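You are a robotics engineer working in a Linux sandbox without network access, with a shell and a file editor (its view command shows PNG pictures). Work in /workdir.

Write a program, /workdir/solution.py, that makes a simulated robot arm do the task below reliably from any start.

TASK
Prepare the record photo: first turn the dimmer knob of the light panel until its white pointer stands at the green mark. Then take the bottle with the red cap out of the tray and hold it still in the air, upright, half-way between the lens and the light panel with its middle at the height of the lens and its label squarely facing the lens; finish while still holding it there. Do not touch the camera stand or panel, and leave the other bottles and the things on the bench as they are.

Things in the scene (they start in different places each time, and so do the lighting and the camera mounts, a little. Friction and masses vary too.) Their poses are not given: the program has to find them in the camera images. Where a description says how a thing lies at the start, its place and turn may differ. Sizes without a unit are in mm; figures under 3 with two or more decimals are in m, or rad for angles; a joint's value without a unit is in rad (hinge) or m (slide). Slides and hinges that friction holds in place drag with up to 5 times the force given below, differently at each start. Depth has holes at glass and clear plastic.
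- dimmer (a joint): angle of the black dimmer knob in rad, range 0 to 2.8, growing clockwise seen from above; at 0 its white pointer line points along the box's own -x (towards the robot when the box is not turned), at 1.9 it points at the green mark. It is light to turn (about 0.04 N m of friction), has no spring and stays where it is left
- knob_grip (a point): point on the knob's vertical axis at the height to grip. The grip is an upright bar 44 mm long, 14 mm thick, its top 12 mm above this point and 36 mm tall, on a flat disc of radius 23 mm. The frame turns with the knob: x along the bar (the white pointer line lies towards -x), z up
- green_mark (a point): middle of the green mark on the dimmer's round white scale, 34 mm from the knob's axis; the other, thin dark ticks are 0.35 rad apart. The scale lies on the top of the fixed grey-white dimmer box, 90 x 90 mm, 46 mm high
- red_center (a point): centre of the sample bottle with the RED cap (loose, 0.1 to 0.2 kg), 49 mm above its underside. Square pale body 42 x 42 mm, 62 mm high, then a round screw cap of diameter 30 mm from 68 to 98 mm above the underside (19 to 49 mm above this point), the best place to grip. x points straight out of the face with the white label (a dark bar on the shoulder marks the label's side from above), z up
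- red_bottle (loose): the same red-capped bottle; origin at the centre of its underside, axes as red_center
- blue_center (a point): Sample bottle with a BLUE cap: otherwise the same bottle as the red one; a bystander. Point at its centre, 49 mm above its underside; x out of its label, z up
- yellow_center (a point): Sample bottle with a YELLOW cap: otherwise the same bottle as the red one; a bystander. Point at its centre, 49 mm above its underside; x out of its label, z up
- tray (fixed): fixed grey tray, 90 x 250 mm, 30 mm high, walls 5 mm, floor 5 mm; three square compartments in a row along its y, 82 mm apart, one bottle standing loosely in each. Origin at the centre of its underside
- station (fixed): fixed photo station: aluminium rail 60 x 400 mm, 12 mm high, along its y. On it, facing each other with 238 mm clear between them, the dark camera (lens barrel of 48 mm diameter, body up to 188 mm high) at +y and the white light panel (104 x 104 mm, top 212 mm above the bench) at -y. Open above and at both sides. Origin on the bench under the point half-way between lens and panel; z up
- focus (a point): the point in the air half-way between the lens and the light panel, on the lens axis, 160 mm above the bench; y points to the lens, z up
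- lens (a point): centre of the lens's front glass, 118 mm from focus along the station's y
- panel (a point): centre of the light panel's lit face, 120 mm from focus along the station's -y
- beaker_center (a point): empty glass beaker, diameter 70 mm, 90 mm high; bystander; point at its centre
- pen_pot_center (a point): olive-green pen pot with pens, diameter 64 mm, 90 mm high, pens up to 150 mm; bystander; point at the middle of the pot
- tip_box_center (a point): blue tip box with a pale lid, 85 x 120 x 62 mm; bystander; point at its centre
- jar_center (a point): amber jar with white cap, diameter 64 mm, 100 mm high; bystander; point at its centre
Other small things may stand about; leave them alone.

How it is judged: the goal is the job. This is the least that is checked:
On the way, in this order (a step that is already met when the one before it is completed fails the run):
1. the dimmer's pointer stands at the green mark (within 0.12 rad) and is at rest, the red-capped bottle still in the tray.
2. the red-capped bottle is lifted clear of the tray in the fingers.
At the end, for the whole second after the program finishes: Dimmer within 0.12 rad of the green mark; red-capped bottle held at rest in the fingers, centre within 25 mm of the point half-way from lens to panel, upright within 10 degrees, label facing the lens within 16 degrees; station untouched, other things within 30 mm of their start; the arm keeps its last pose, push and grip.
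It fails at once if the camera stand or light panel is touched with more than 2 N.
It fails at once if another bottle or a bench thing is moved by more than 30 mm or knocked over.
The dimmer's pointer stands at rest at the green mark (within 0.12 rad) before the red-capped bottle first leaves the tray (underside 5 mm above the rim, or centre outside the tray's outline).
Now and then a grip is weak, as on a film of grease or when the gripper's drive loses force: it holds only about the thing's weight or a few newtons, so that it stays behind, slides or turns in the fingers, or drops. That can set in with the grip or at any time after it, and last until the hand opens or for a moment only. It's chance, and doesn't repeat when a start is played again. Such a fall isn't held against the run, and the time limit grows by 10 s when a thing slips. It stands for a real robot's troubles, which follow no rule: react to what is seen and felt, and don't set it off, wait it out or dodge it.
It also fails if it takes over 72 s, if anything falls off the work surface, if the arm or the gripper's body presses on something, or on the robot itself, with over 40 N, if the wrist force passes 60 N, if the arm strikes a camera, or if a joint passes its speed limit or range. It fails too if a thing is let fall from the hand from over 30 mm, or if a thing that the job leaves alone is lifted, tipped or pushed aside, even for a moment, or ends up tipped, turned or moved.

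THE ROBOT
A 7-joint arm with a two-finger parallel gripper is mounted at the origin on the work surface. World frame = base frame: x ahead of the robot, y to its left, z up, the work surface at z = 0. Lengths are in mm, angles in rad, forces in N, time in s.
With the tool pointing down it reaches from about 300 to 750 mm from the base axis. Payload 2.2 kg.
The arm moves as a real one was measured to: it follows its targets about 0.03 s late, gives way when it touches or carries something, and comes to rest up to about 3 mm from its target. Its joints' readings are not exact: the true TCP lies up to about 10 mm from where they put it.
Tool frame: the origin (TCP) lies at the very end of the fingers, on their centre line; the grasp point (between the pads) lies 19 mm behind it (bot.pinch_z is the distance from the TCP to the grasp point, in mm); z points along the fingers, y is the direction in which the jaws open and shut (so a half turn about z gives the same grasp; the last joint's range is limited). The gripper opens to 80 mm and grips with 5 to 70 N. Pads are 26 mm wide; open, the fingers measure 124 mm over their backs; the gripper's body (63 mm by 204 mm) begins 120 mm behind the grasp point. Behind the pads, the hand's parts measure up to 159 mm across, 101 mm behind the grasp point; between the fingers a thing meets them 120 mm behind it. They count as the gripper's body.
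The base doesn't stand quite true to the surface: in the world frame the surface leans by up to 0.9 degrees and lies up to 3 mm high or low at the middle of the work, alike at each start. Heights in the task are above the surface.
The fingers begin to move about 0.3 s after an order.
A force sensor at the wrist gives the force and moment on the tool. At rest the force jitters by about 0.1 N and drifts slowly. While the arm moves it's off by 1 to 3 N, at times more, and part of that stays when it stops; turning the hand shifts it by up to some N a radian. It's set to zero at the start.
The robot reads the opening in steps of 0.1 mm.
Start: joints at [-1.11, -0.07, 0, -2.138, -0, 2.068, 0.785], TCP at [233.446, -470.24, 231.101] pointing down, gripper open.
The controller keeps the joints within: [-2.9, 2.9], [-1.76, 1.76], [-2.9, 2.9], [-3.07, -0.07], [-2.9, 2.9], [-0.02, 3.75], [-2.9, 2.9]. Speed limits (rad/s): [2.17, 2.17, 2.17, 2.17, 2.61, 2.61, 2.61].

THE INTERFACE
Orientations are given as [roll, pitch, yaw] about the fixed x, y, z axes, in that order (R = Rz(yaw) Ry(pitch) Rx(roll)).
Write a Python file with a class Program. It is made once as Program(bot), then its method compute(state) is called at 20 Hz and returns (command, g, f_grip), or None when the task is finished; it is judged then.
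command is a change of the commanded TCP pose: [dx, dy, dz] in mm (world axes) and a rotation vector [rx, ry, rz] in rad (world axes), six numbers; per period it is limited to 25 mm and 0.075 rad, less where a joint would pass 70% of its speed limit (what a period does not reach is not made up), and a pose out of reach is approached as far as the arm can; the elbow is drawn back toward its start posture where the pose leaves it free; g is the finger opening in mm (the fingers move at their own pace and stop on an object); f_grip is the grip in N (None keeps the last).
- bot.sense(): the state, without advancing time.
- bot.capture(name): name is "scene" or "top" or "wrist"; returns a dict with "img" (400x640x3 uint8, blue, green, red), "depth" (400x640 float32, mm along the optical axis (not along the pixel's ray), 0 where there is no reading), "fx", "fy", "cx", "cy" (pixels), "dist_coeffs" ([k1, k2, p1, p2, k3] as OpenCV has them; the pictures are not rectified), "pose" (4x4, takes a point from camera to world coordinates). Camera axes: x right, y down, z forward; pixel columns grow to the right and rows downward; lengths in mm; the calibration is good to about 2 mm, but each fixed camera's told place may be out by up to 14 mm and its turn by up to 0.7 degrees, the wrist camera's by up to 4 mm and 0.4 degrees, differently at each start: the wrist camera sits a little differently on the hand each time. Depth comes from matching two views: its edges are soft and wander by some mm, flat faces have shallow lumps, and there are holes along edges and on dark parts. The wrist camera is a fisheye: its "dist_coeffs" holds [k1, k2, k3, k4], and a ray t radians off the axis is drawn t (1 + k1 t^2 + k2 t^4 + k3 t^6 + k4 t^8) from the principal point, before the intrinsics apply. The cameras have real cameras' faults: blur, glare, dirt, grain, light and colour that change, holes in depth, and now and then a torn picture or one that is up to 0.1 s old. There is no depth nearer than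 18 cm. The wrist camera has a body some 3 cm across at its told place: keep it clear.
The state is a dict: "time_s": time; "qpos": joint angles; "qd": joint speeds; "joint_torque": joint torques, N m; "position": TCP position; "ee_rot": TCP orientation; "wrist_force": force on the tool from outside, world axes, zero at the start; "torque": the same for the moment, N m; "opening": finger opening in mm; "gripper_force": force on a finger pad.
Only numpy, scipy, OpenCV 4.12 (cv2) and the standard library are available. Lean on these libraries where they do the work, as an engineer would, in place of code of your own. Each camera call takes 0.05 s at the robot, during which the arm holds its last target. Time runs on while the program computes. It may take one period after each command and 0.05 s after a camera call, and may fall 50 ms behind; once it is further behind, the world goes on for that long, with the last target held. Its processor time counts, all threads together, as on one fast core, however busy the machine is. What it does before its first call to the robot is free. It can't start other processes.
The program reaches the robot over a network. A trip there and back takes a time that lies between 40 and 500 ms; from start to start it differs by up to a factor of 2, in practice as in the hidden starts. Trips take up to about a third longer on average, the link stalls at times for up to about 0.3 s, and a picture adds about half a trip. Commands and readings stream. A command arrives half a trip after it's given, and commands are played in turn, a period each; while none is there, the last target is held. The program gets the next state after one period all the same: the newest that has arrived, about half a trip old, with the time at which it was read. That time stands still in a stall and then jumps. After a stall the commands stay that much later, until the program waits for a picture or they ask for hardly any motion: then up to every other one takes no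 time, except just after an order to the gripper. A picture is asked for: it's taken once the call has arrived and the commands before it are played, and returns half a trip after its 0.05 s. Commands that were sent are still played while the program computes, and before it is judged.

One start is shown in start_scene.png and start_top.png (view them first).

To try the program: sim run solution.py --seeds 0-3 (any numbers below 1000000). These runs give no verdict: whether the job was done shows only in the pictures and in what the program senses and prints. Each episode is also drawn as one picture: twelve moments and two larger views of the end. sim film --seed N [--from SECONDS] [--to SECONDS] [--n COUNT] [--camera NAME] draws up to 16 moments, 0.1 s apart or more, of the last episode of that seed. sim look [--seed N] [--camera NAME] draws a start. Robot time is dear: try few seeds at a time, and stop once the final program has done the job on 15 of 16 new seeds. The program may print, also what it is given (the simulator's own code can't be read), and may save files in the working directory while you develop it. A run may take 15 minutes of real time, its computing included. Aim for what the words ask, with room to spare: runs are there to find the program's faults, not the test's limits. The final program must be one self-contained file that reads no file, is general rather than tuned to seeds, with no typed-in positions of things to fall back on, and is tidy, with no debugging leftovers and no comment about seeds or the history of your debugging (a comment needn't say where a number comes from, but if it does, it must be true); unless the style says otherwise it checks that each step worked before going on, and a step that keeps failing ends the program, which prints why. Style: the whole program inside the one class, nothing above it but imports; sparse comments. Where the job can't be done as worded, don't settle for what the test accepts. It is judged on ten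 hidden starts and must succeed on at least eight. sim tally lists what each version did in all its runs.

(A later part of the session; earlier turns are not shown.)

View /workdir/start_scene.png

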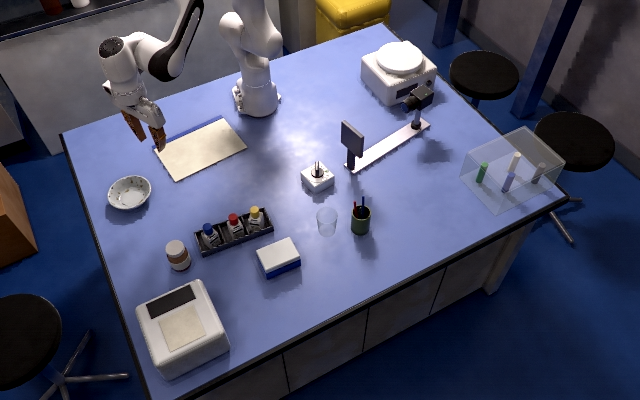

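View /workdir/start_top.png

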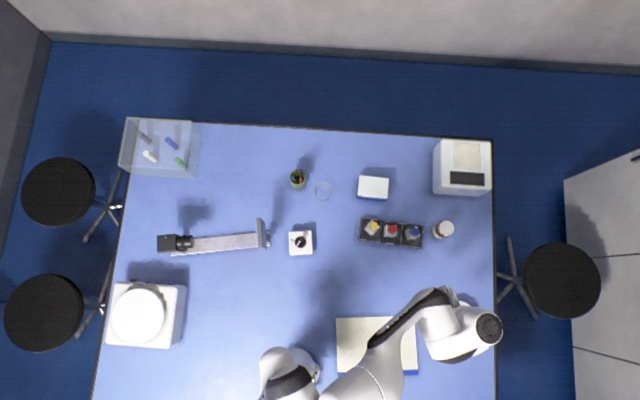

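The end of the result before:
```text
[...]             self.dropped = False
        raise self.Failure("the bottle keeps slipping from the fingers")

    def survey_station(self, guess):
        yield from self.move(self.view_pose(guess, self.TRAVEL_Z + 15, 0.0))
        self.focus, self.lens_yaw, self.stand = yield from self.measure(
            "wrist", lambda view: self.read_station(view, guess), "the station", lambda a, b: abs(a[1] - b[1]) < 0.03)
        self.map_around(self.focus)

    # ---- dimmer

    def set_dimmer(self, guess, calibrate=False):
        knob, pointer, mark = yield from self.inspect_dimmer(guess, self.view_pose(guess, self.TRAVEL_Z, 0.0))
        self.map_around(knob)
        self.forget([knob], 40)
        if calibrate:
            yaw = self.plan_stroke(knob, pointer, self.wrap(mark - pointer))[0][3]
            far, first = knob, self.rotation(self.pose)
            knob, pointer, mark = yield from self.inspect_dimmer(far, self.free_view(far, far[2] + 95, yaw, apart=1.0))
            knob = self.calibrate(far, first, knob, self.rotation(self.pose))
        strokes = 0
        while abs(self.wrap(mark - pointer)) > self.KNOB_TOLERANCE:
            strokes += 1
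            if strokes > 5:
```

```bash
cd /workdir; sim run solution.py --seeds 100-107 | grep -v printed
```

```text
seed 100: ran (34.53 s, 0.38 s of it while the program computed)
  peaks (forces smoothed over 0.04 s; joint_speed as a share of its limit): {'wrist_N': 6.61, 'joint_speed': 0.61}
    Done: dimmer at the mark, bottle held in front of the lens.
seed 101: ran (34.14 s, 0.31 s of it while the program computed)
  peaks (forces smoothed over 0.04 s; joint_speed as a share of its limit): {'wrist_N': 6.24, 'joint_speed': 0.58}
    Done: dimmer at the mark, bottle held in front of the lens.
seed 102: ran (34.98 s, 0.35 s of it while the program computed)
  peaks (forces smoothed over 0.04 s; joint_speed as a share of its limit): {'wrist_N': 6.46, 'joint_speed': 0.63}
    Done: dimmer at the mark, bottle held in front of the lens.
seed 103: ran (37.14 s, 0.32 s of it while the program computed)
  peaks (forces smoothed over 0.04 s; joint_speed as a share of its limit): {'wrist_N': 5.47, 'joint_speed': 0.62}
    Done: dimmer at the mark, bottle held in front of the lens.
seed 104: ran (43.43 s, 0.21 s of it while the program computed)
  peaks (forces smoothed over 0.04 s; joint_speed as a share of its limit): {'wrist_N': 5.43, 'joint_speed': 0.63}
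    Done: dimmer at the mark, bottle held in front of the lens.
seed 105: ran (36.01 s, 0.27 s of it while the program computed)
  peaks (forces smoothed over 0.04 s; joint_speed as a share of its limit): {'wrist_N': 6.16, 'joint_speed': 0.59}
    Done: dimmer at the mark, bottle held in front of the lens.
seed 106: ran (44.13 s, 0.85 s of it while the program computed)
  peaks (forces smoothed over 0.04 s; joint_speed as a share of its limit): {'wrist_N': 6.25, 'joint_speed': 0.6}
    Done: dimmer at the mark, bottle held in front of the lens.
seed 107: ran (37.44 s, 0.53 s of it while the program computed)
  peaks (forces smoothed over 0.04 s; joint_speed as a share of its limit): {'wrist_N': 8.89, 'joint_speed': 0.61}
    Done: dimmer at the mark, bottle held in front of the lens.
seed 100 drawn, picture: /workdir/pics/film_52_100.png
seed 101 drawn, picture: /workdir/pics/film_52_101.png
seed 102 drawn, picture: /workdir/pics/film_52_102.png
seed 103 drawn, picture: /workdir/pics/film_52_103.png
seed 104 drawn, picture: /workdir/pics/film_52_104.png
seed 105 drawn, picture: /workdir/pics/film_52_105.png
seed 106 drawn, picture: /workdir/pics/film_52_106.png
seed 107 drawn, picture: /workdir/pics/film_52_107.png
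8 run
```

```bash
cd /workdir; sim run solution.py --seeds 108-115 | grep -v "printed\|drawn"; python3 - <<'E'
import cv2,glob,numpy as np
for k,r in enumerate((range(100,108),range(108,116))):
    T=[]
    for s in r:
        im=cv2.imread(glob.glob(f'pics/film_*_{s}.png')[0])
        w=cv2.resize(im[700:1000,130:450],(480,450),interpolation=cv2.INTER_CUBIC); t=cv2.resize(im[790:1090,700:1020+60],(480,450),interpolation=cv2.INTER_CUBIC)
        x=np.hstack([w,t]); cv2.putText(x,str(s),(5,25),0,.9,(0,255,255),2); T.append(x)
    cv2.imwrite(f'e{k}.png',np.vstack([np.hstack(T[i:i+2]) for i in range(0,8,2)]))
E
```

View /workdir/e0.png

View /workdir/e1.png

```text
seed 108: ran (36.91 s, 0.4 s of it while the program computed)
  peaks (forces smoothed over 0.04 s; joint_speed as a share of its limit): {'wrist_N': 6.73, 'joint_speed': 0.62}
    Done: dimmer at the mark, bottle held in front of the lens.
seed 109: ran (34.43 s, 0.53 s of it while the program computed)
  peaks (forces smoothed over 0.04 s; joint_speed as a share of its limit): {'wrist_N': 6.99, 'joint_speed': 0.61}
    Done: dimmer at the mark, bottle held in front of the lens.
seed 110: ran (38.95 s, 0.37 s of it while the program computed)
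  peaks (forces smoothed over 0.04 s; joint_speed as a share of its limit): {'wrist_N': 4.63, 'joint_speed': 0.59}
    Done: dimmer at the mark, bottle held in front of the lens.
seed 111: ran (36.53 s, 0.37 s of it while the program computed)
  peaks (forces smoothed over 0.04 s; joint_speed as a share of its limit): {'wrist_N': 6.35, 'joint_speed': 0.62}
    Done: dimmer at the mark, bottle held in front of the lens.
seed 112: ran (34.22 s, 0.27 s of it while the program computed)
  peaks (forces smoothed over 0.04 s; joint_speed as a share of its limit): {'wrist_N': 8.24, 'joint_speed': 0.59}
    Done: dimmer at the mark, bottle held in front of the lens.
seed 113: ran (37.38 s, 0.12 s of it while the program computed)
  peaks (forces smoothed over 0.04 s; joint_speed as a share of its limit): {'wrist_N': 5.11, 'joint_speed': 0.57}
    Done: dimmer at the mark, bottle held in front of the lens.
seed 114: ran (35.89 s, 0.26 s of it while the program computed)
  peaks (forces smoothed over 0.04 s; joint_speed as a share of its limit): {'wrist_N': 5.52, 'joint_speed': 0.57}
    Done: dimmer at the mark, bottle held in front of the lens.
seed 115: ran (37.34 s, 0.12 s of it while the program computed)
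  peaks (forces smoothed over 0.04 s; joint_speed as a share of its limit): {'wrist_N': 9.52, 'joint_speed': 0.62}
    Done: dimmer at the mark, bottle held in front of the lens.
8 run
```

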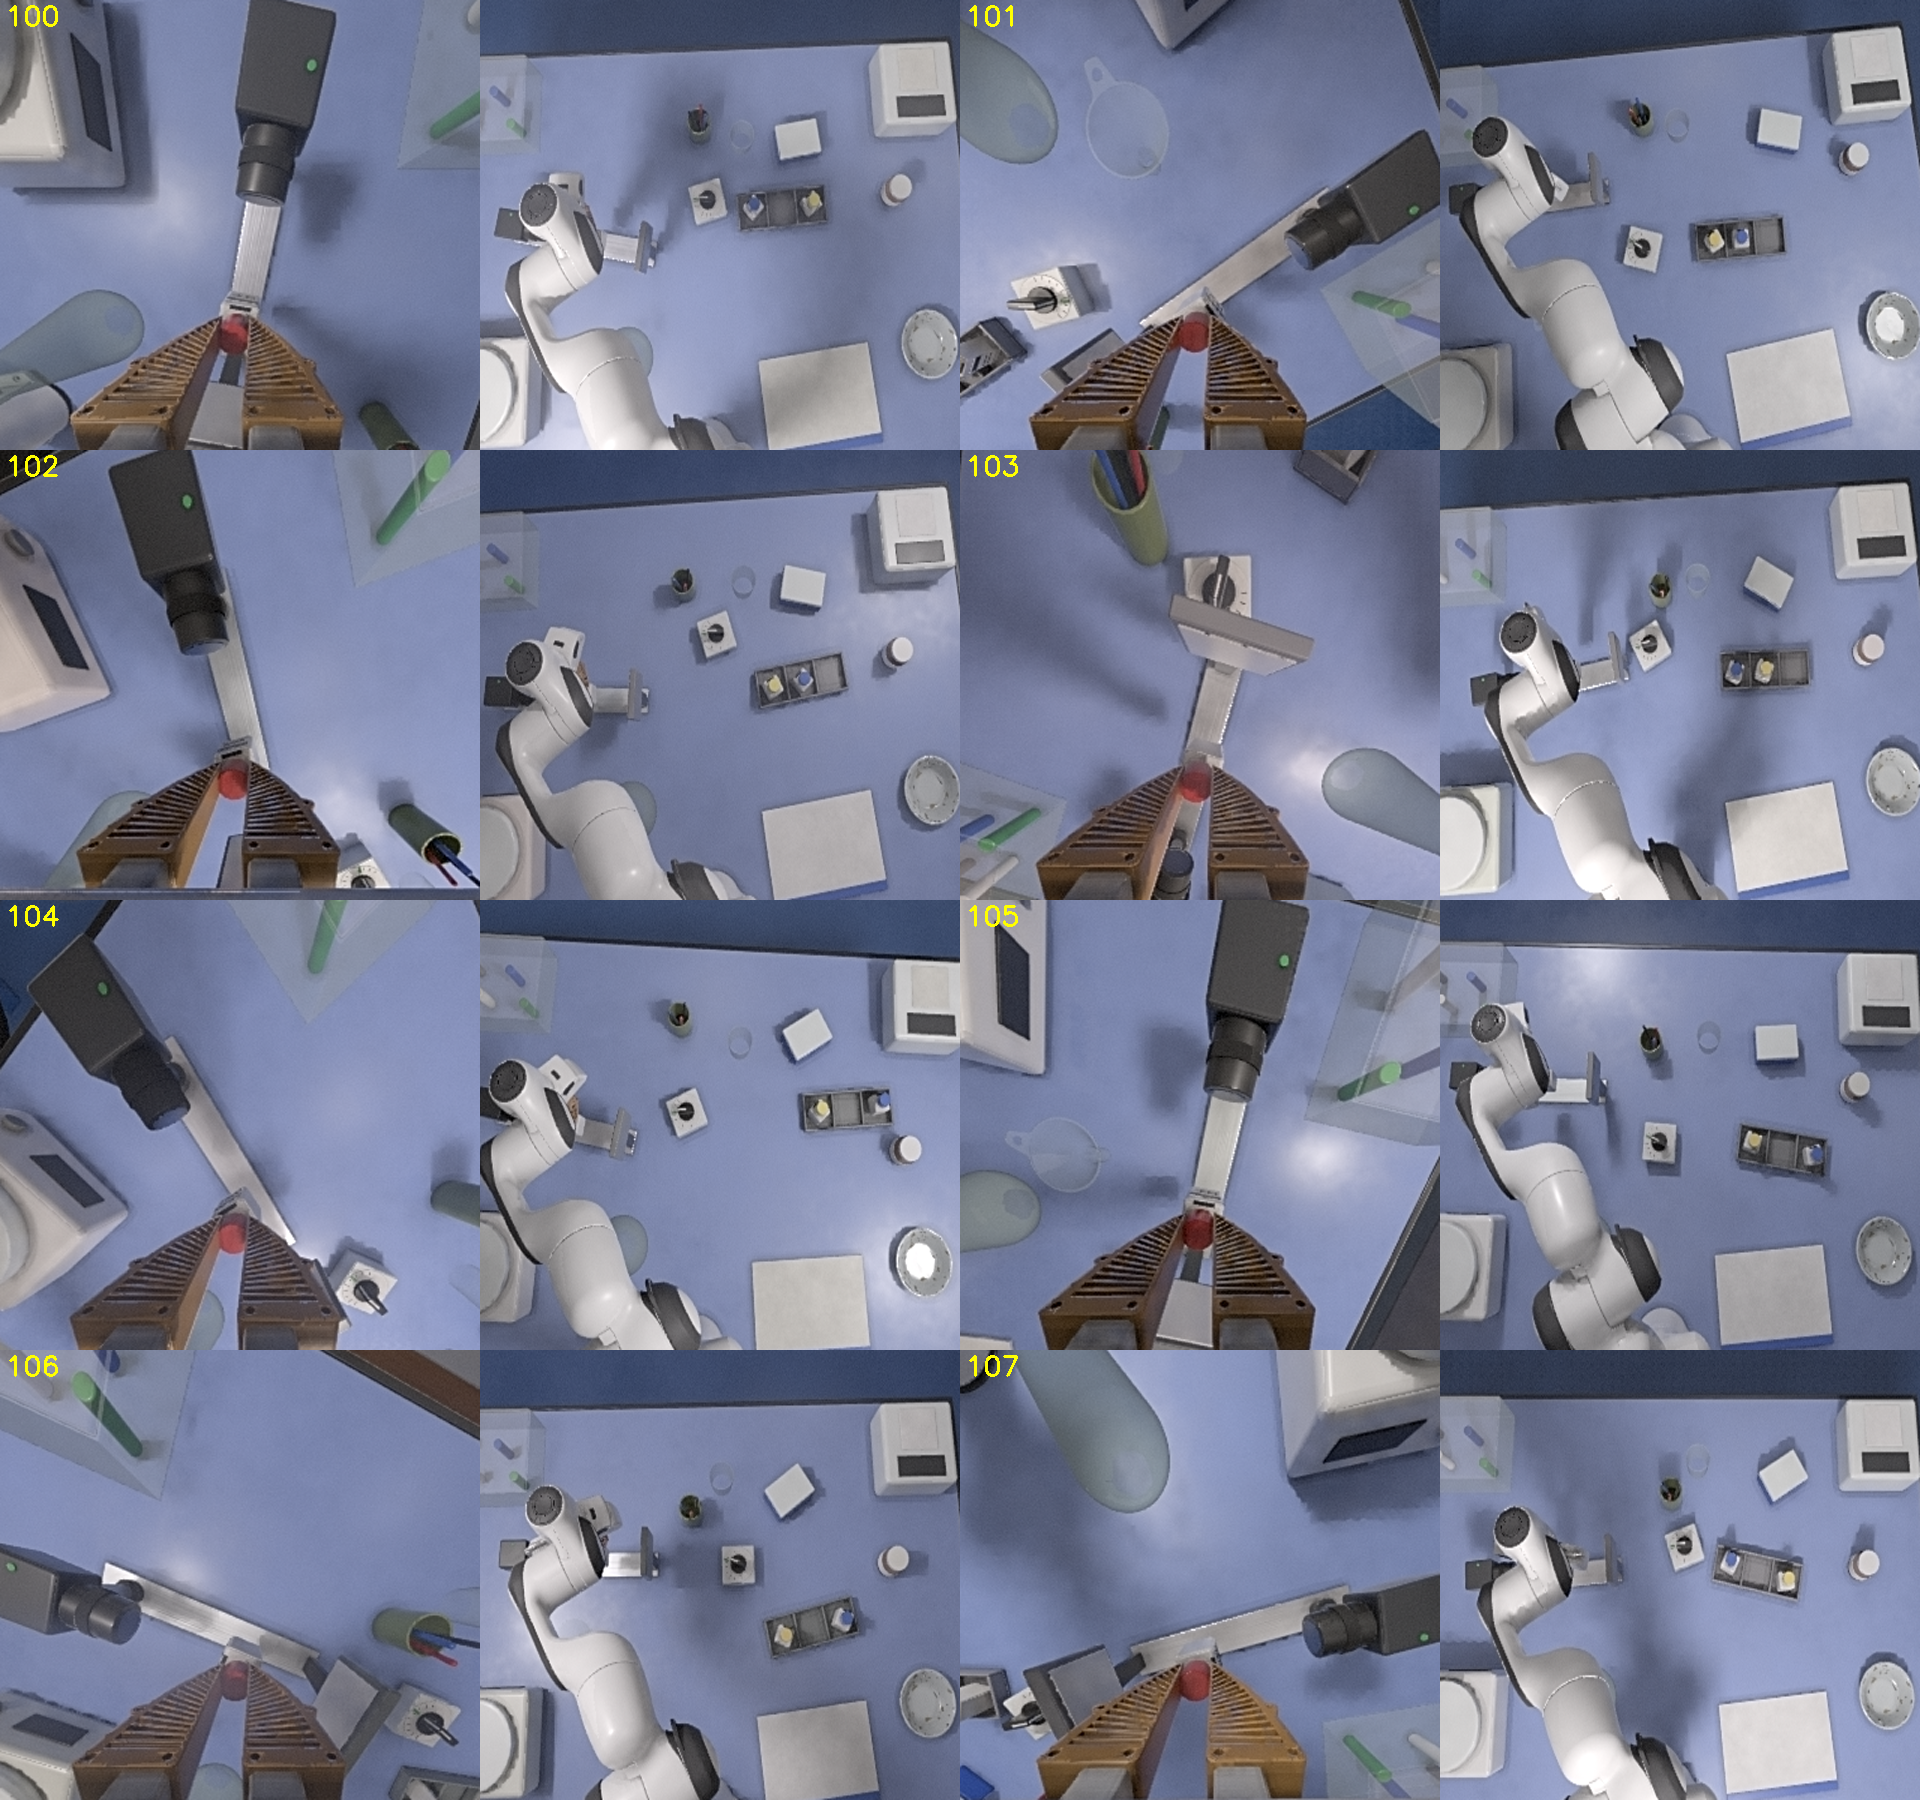

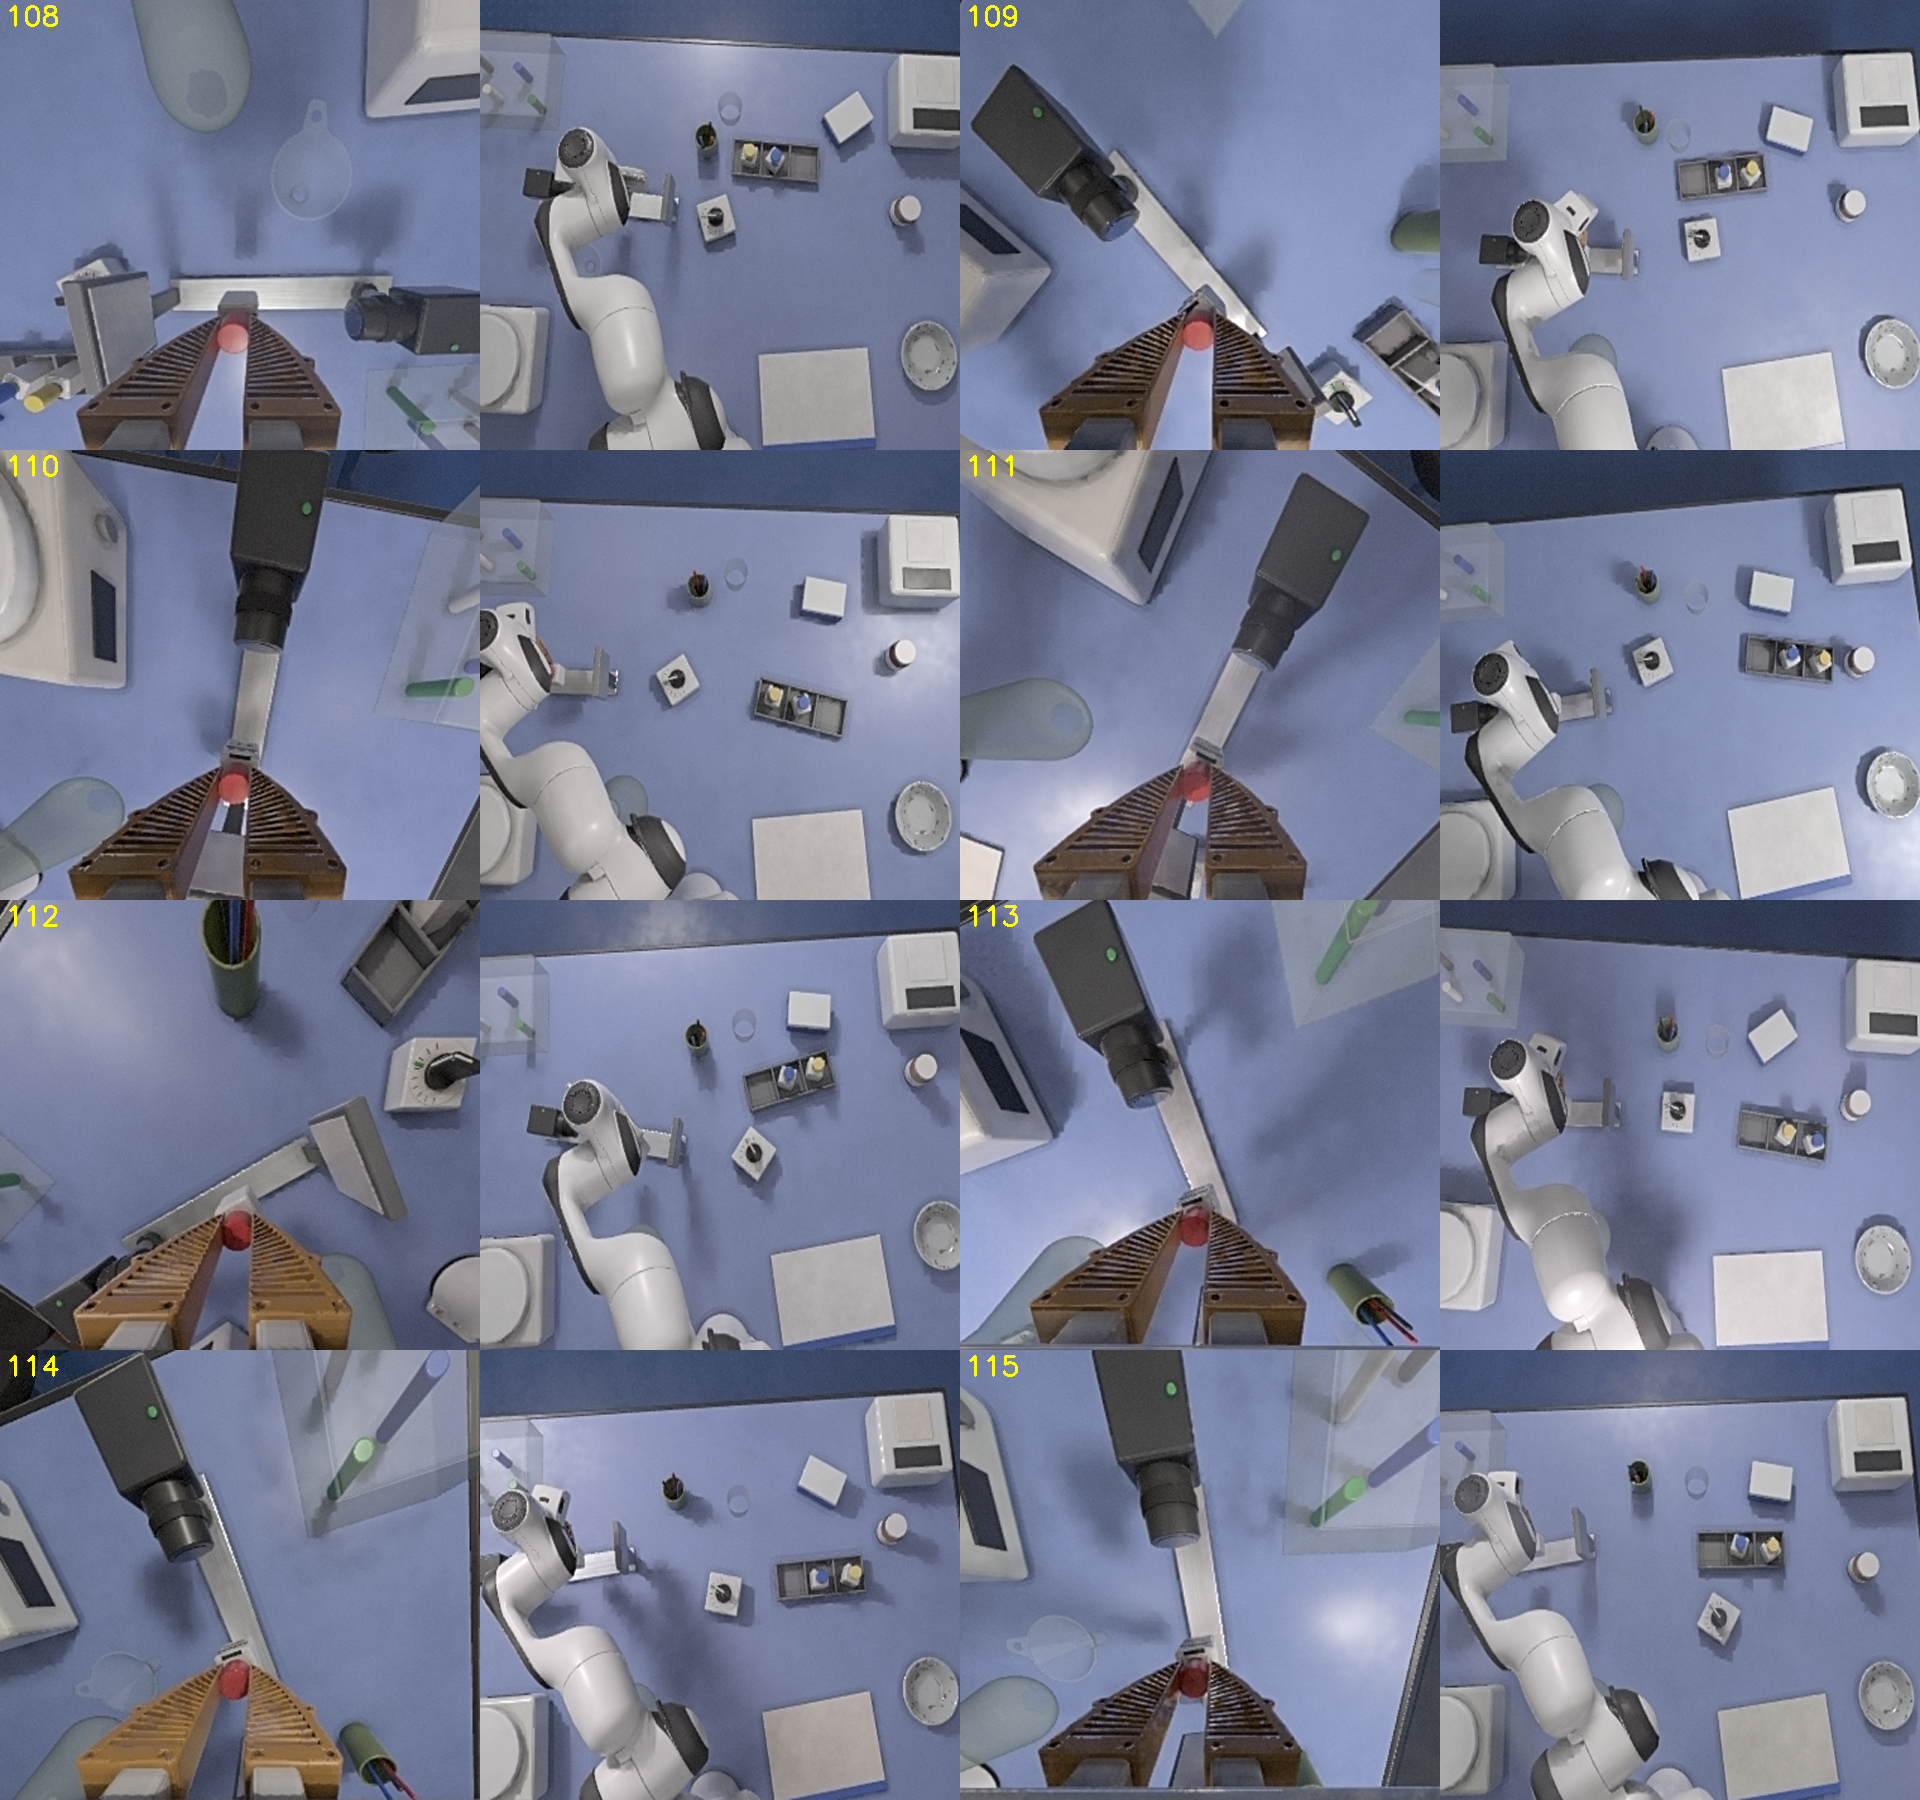

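```bash
cd /workdir; sim film --seed 104 --from 24 --to 39 --n 16 --camera wrist; sim film --seed 106 --from 24 --to 39 --n 16 --camera wrist; python3 -c "
import cv2,glob,numpy as np
cv2.imwrite('m.png',np.vstack([cv2.imread(glob.glob(f'pics/part_*_{s}.png')[0]) for s in (104,106)]))"; sim tally | tail -15; grep -n "#" solution.py
```

View /workdir/m.png

```text
picture: /workdir/pics/part_3_104.png
picture: /workdir/pics/part_4_106.png
version 1, probe.py: 6 runs, on seeds 1-6; peak wrist force 0 N, highest fall 0 mm, largest shift of a thing to be left alone 0 mm
version 2, probe2.py: 4 runs, on seeds 2-3,5-6; peak wrist force 7 N, highest fall 0 mm, largest shift of a thing to be left alone 0 mm
version 3, dev.py: 4 runs, on seeds 2-5; peak wrist force 6 N, highest fall 0 mm, largest shift of a thing to be left alone 0 mm
version 4, dev.py: 8 runs, on seeds 10-17; peak wrist force 11 N, highest fall 0 mm, largest shift of a thing to be left alone 0 mm
version 5, dev.py: 4 runs, on seeds 10,13,15,17; peak wrist force 21 N, highest fall 741 mm, largest shift of a thing to be left alone 35 mm
version 6, dev.py: 4 runs, on seeds 10,13,15,17; peak wrist force 11 N, highest fall 154 mm, largest shift of a thing to be left alone 37 mm
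version 7, dev.py: 3 runs, on seeds 10,13,15; peak wrist force 10 N, highest fall 4 mm, largest shift of a thing to be left alone 0 mm
version 8, dev.py: 3 runs, on seeds 10,13,15; peak wrist force 12 N, highest fall 5 mm, largest shift of a thing to be left alone 0 mm
version 9, dev.py: 8 runs, on seeds 20-27; peak wrist force 10 N, highest fall 0 mm, largest shift of a thing to be left alone 0 mm
version 10, solution.py as it stands: 16 runs, on seeds 100-115; peak wrist force 10 N, highest fall 0 mm, largest shift of a thing to be left alone 0 mm
22:    CAMERA = (73.0, 18.0)  # place of the wrist camera across the hand
23:    BAR_RISE, DISC_RISE = 42.0, 8.0  # tops of the knob's bar and disc above the scale
25:    CAP_TOP, CAP_MIDDLE, SHOULDER, CENTRE = 98.0, 83.0, 62.0, 49.0  # above the bottle's underside
26:    HANG = 70.0  # from the TCP down to the underside of a well gripped bottle
86:    # ---- dimmer
153:    # ---- bottle
315:    # ---- motion
386:            # so far out, the arm has to draw in to get that high
463:    # ---- obstacles
506:        # centre x and y, half sizes in x and y, start behind the TCP: finger tips, fingers, mounts, body, camera, wrist
528:    # ---- cameras
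613:    # ---- reading the pictures
654:        # Shape decides and colour only helps, as this camera can be dazzled.
740:        # The line's own slant is free of any error in the axis or the height.
```

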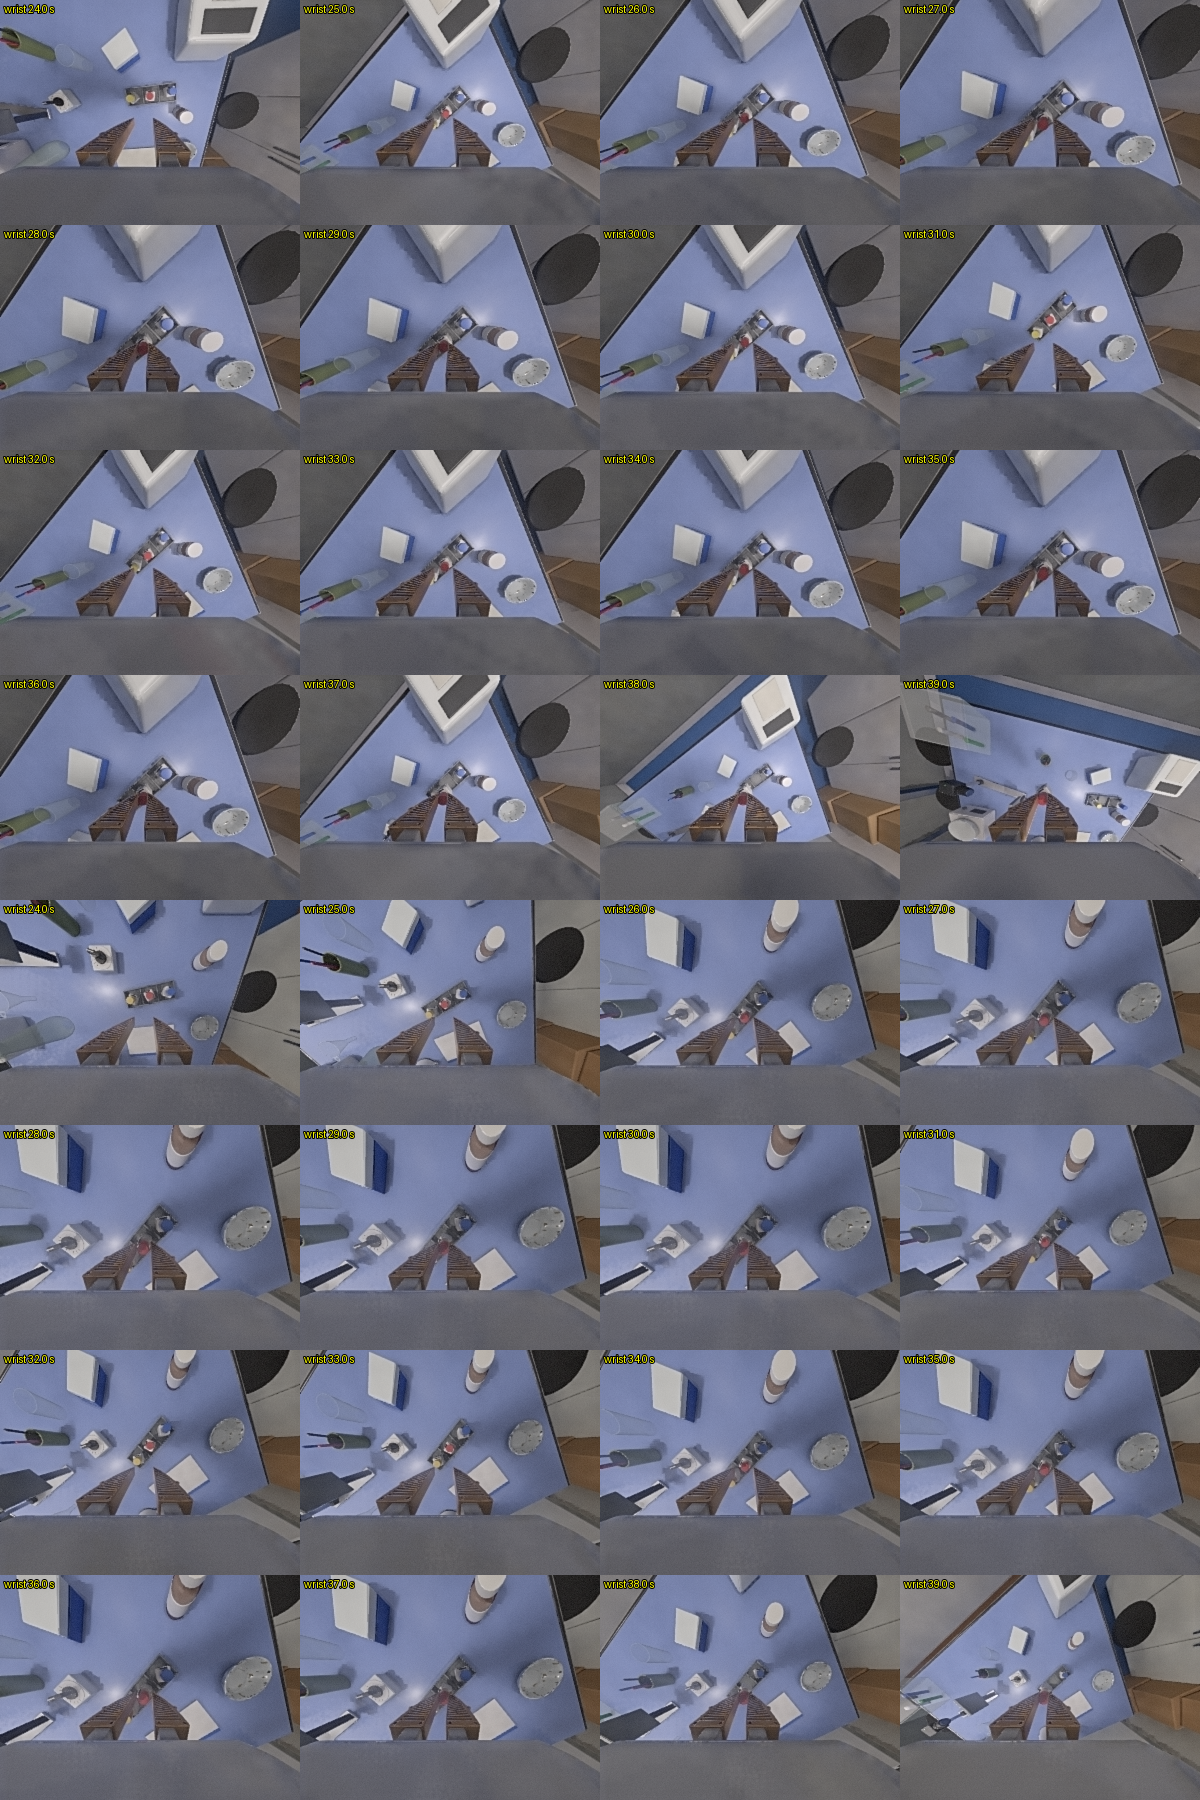

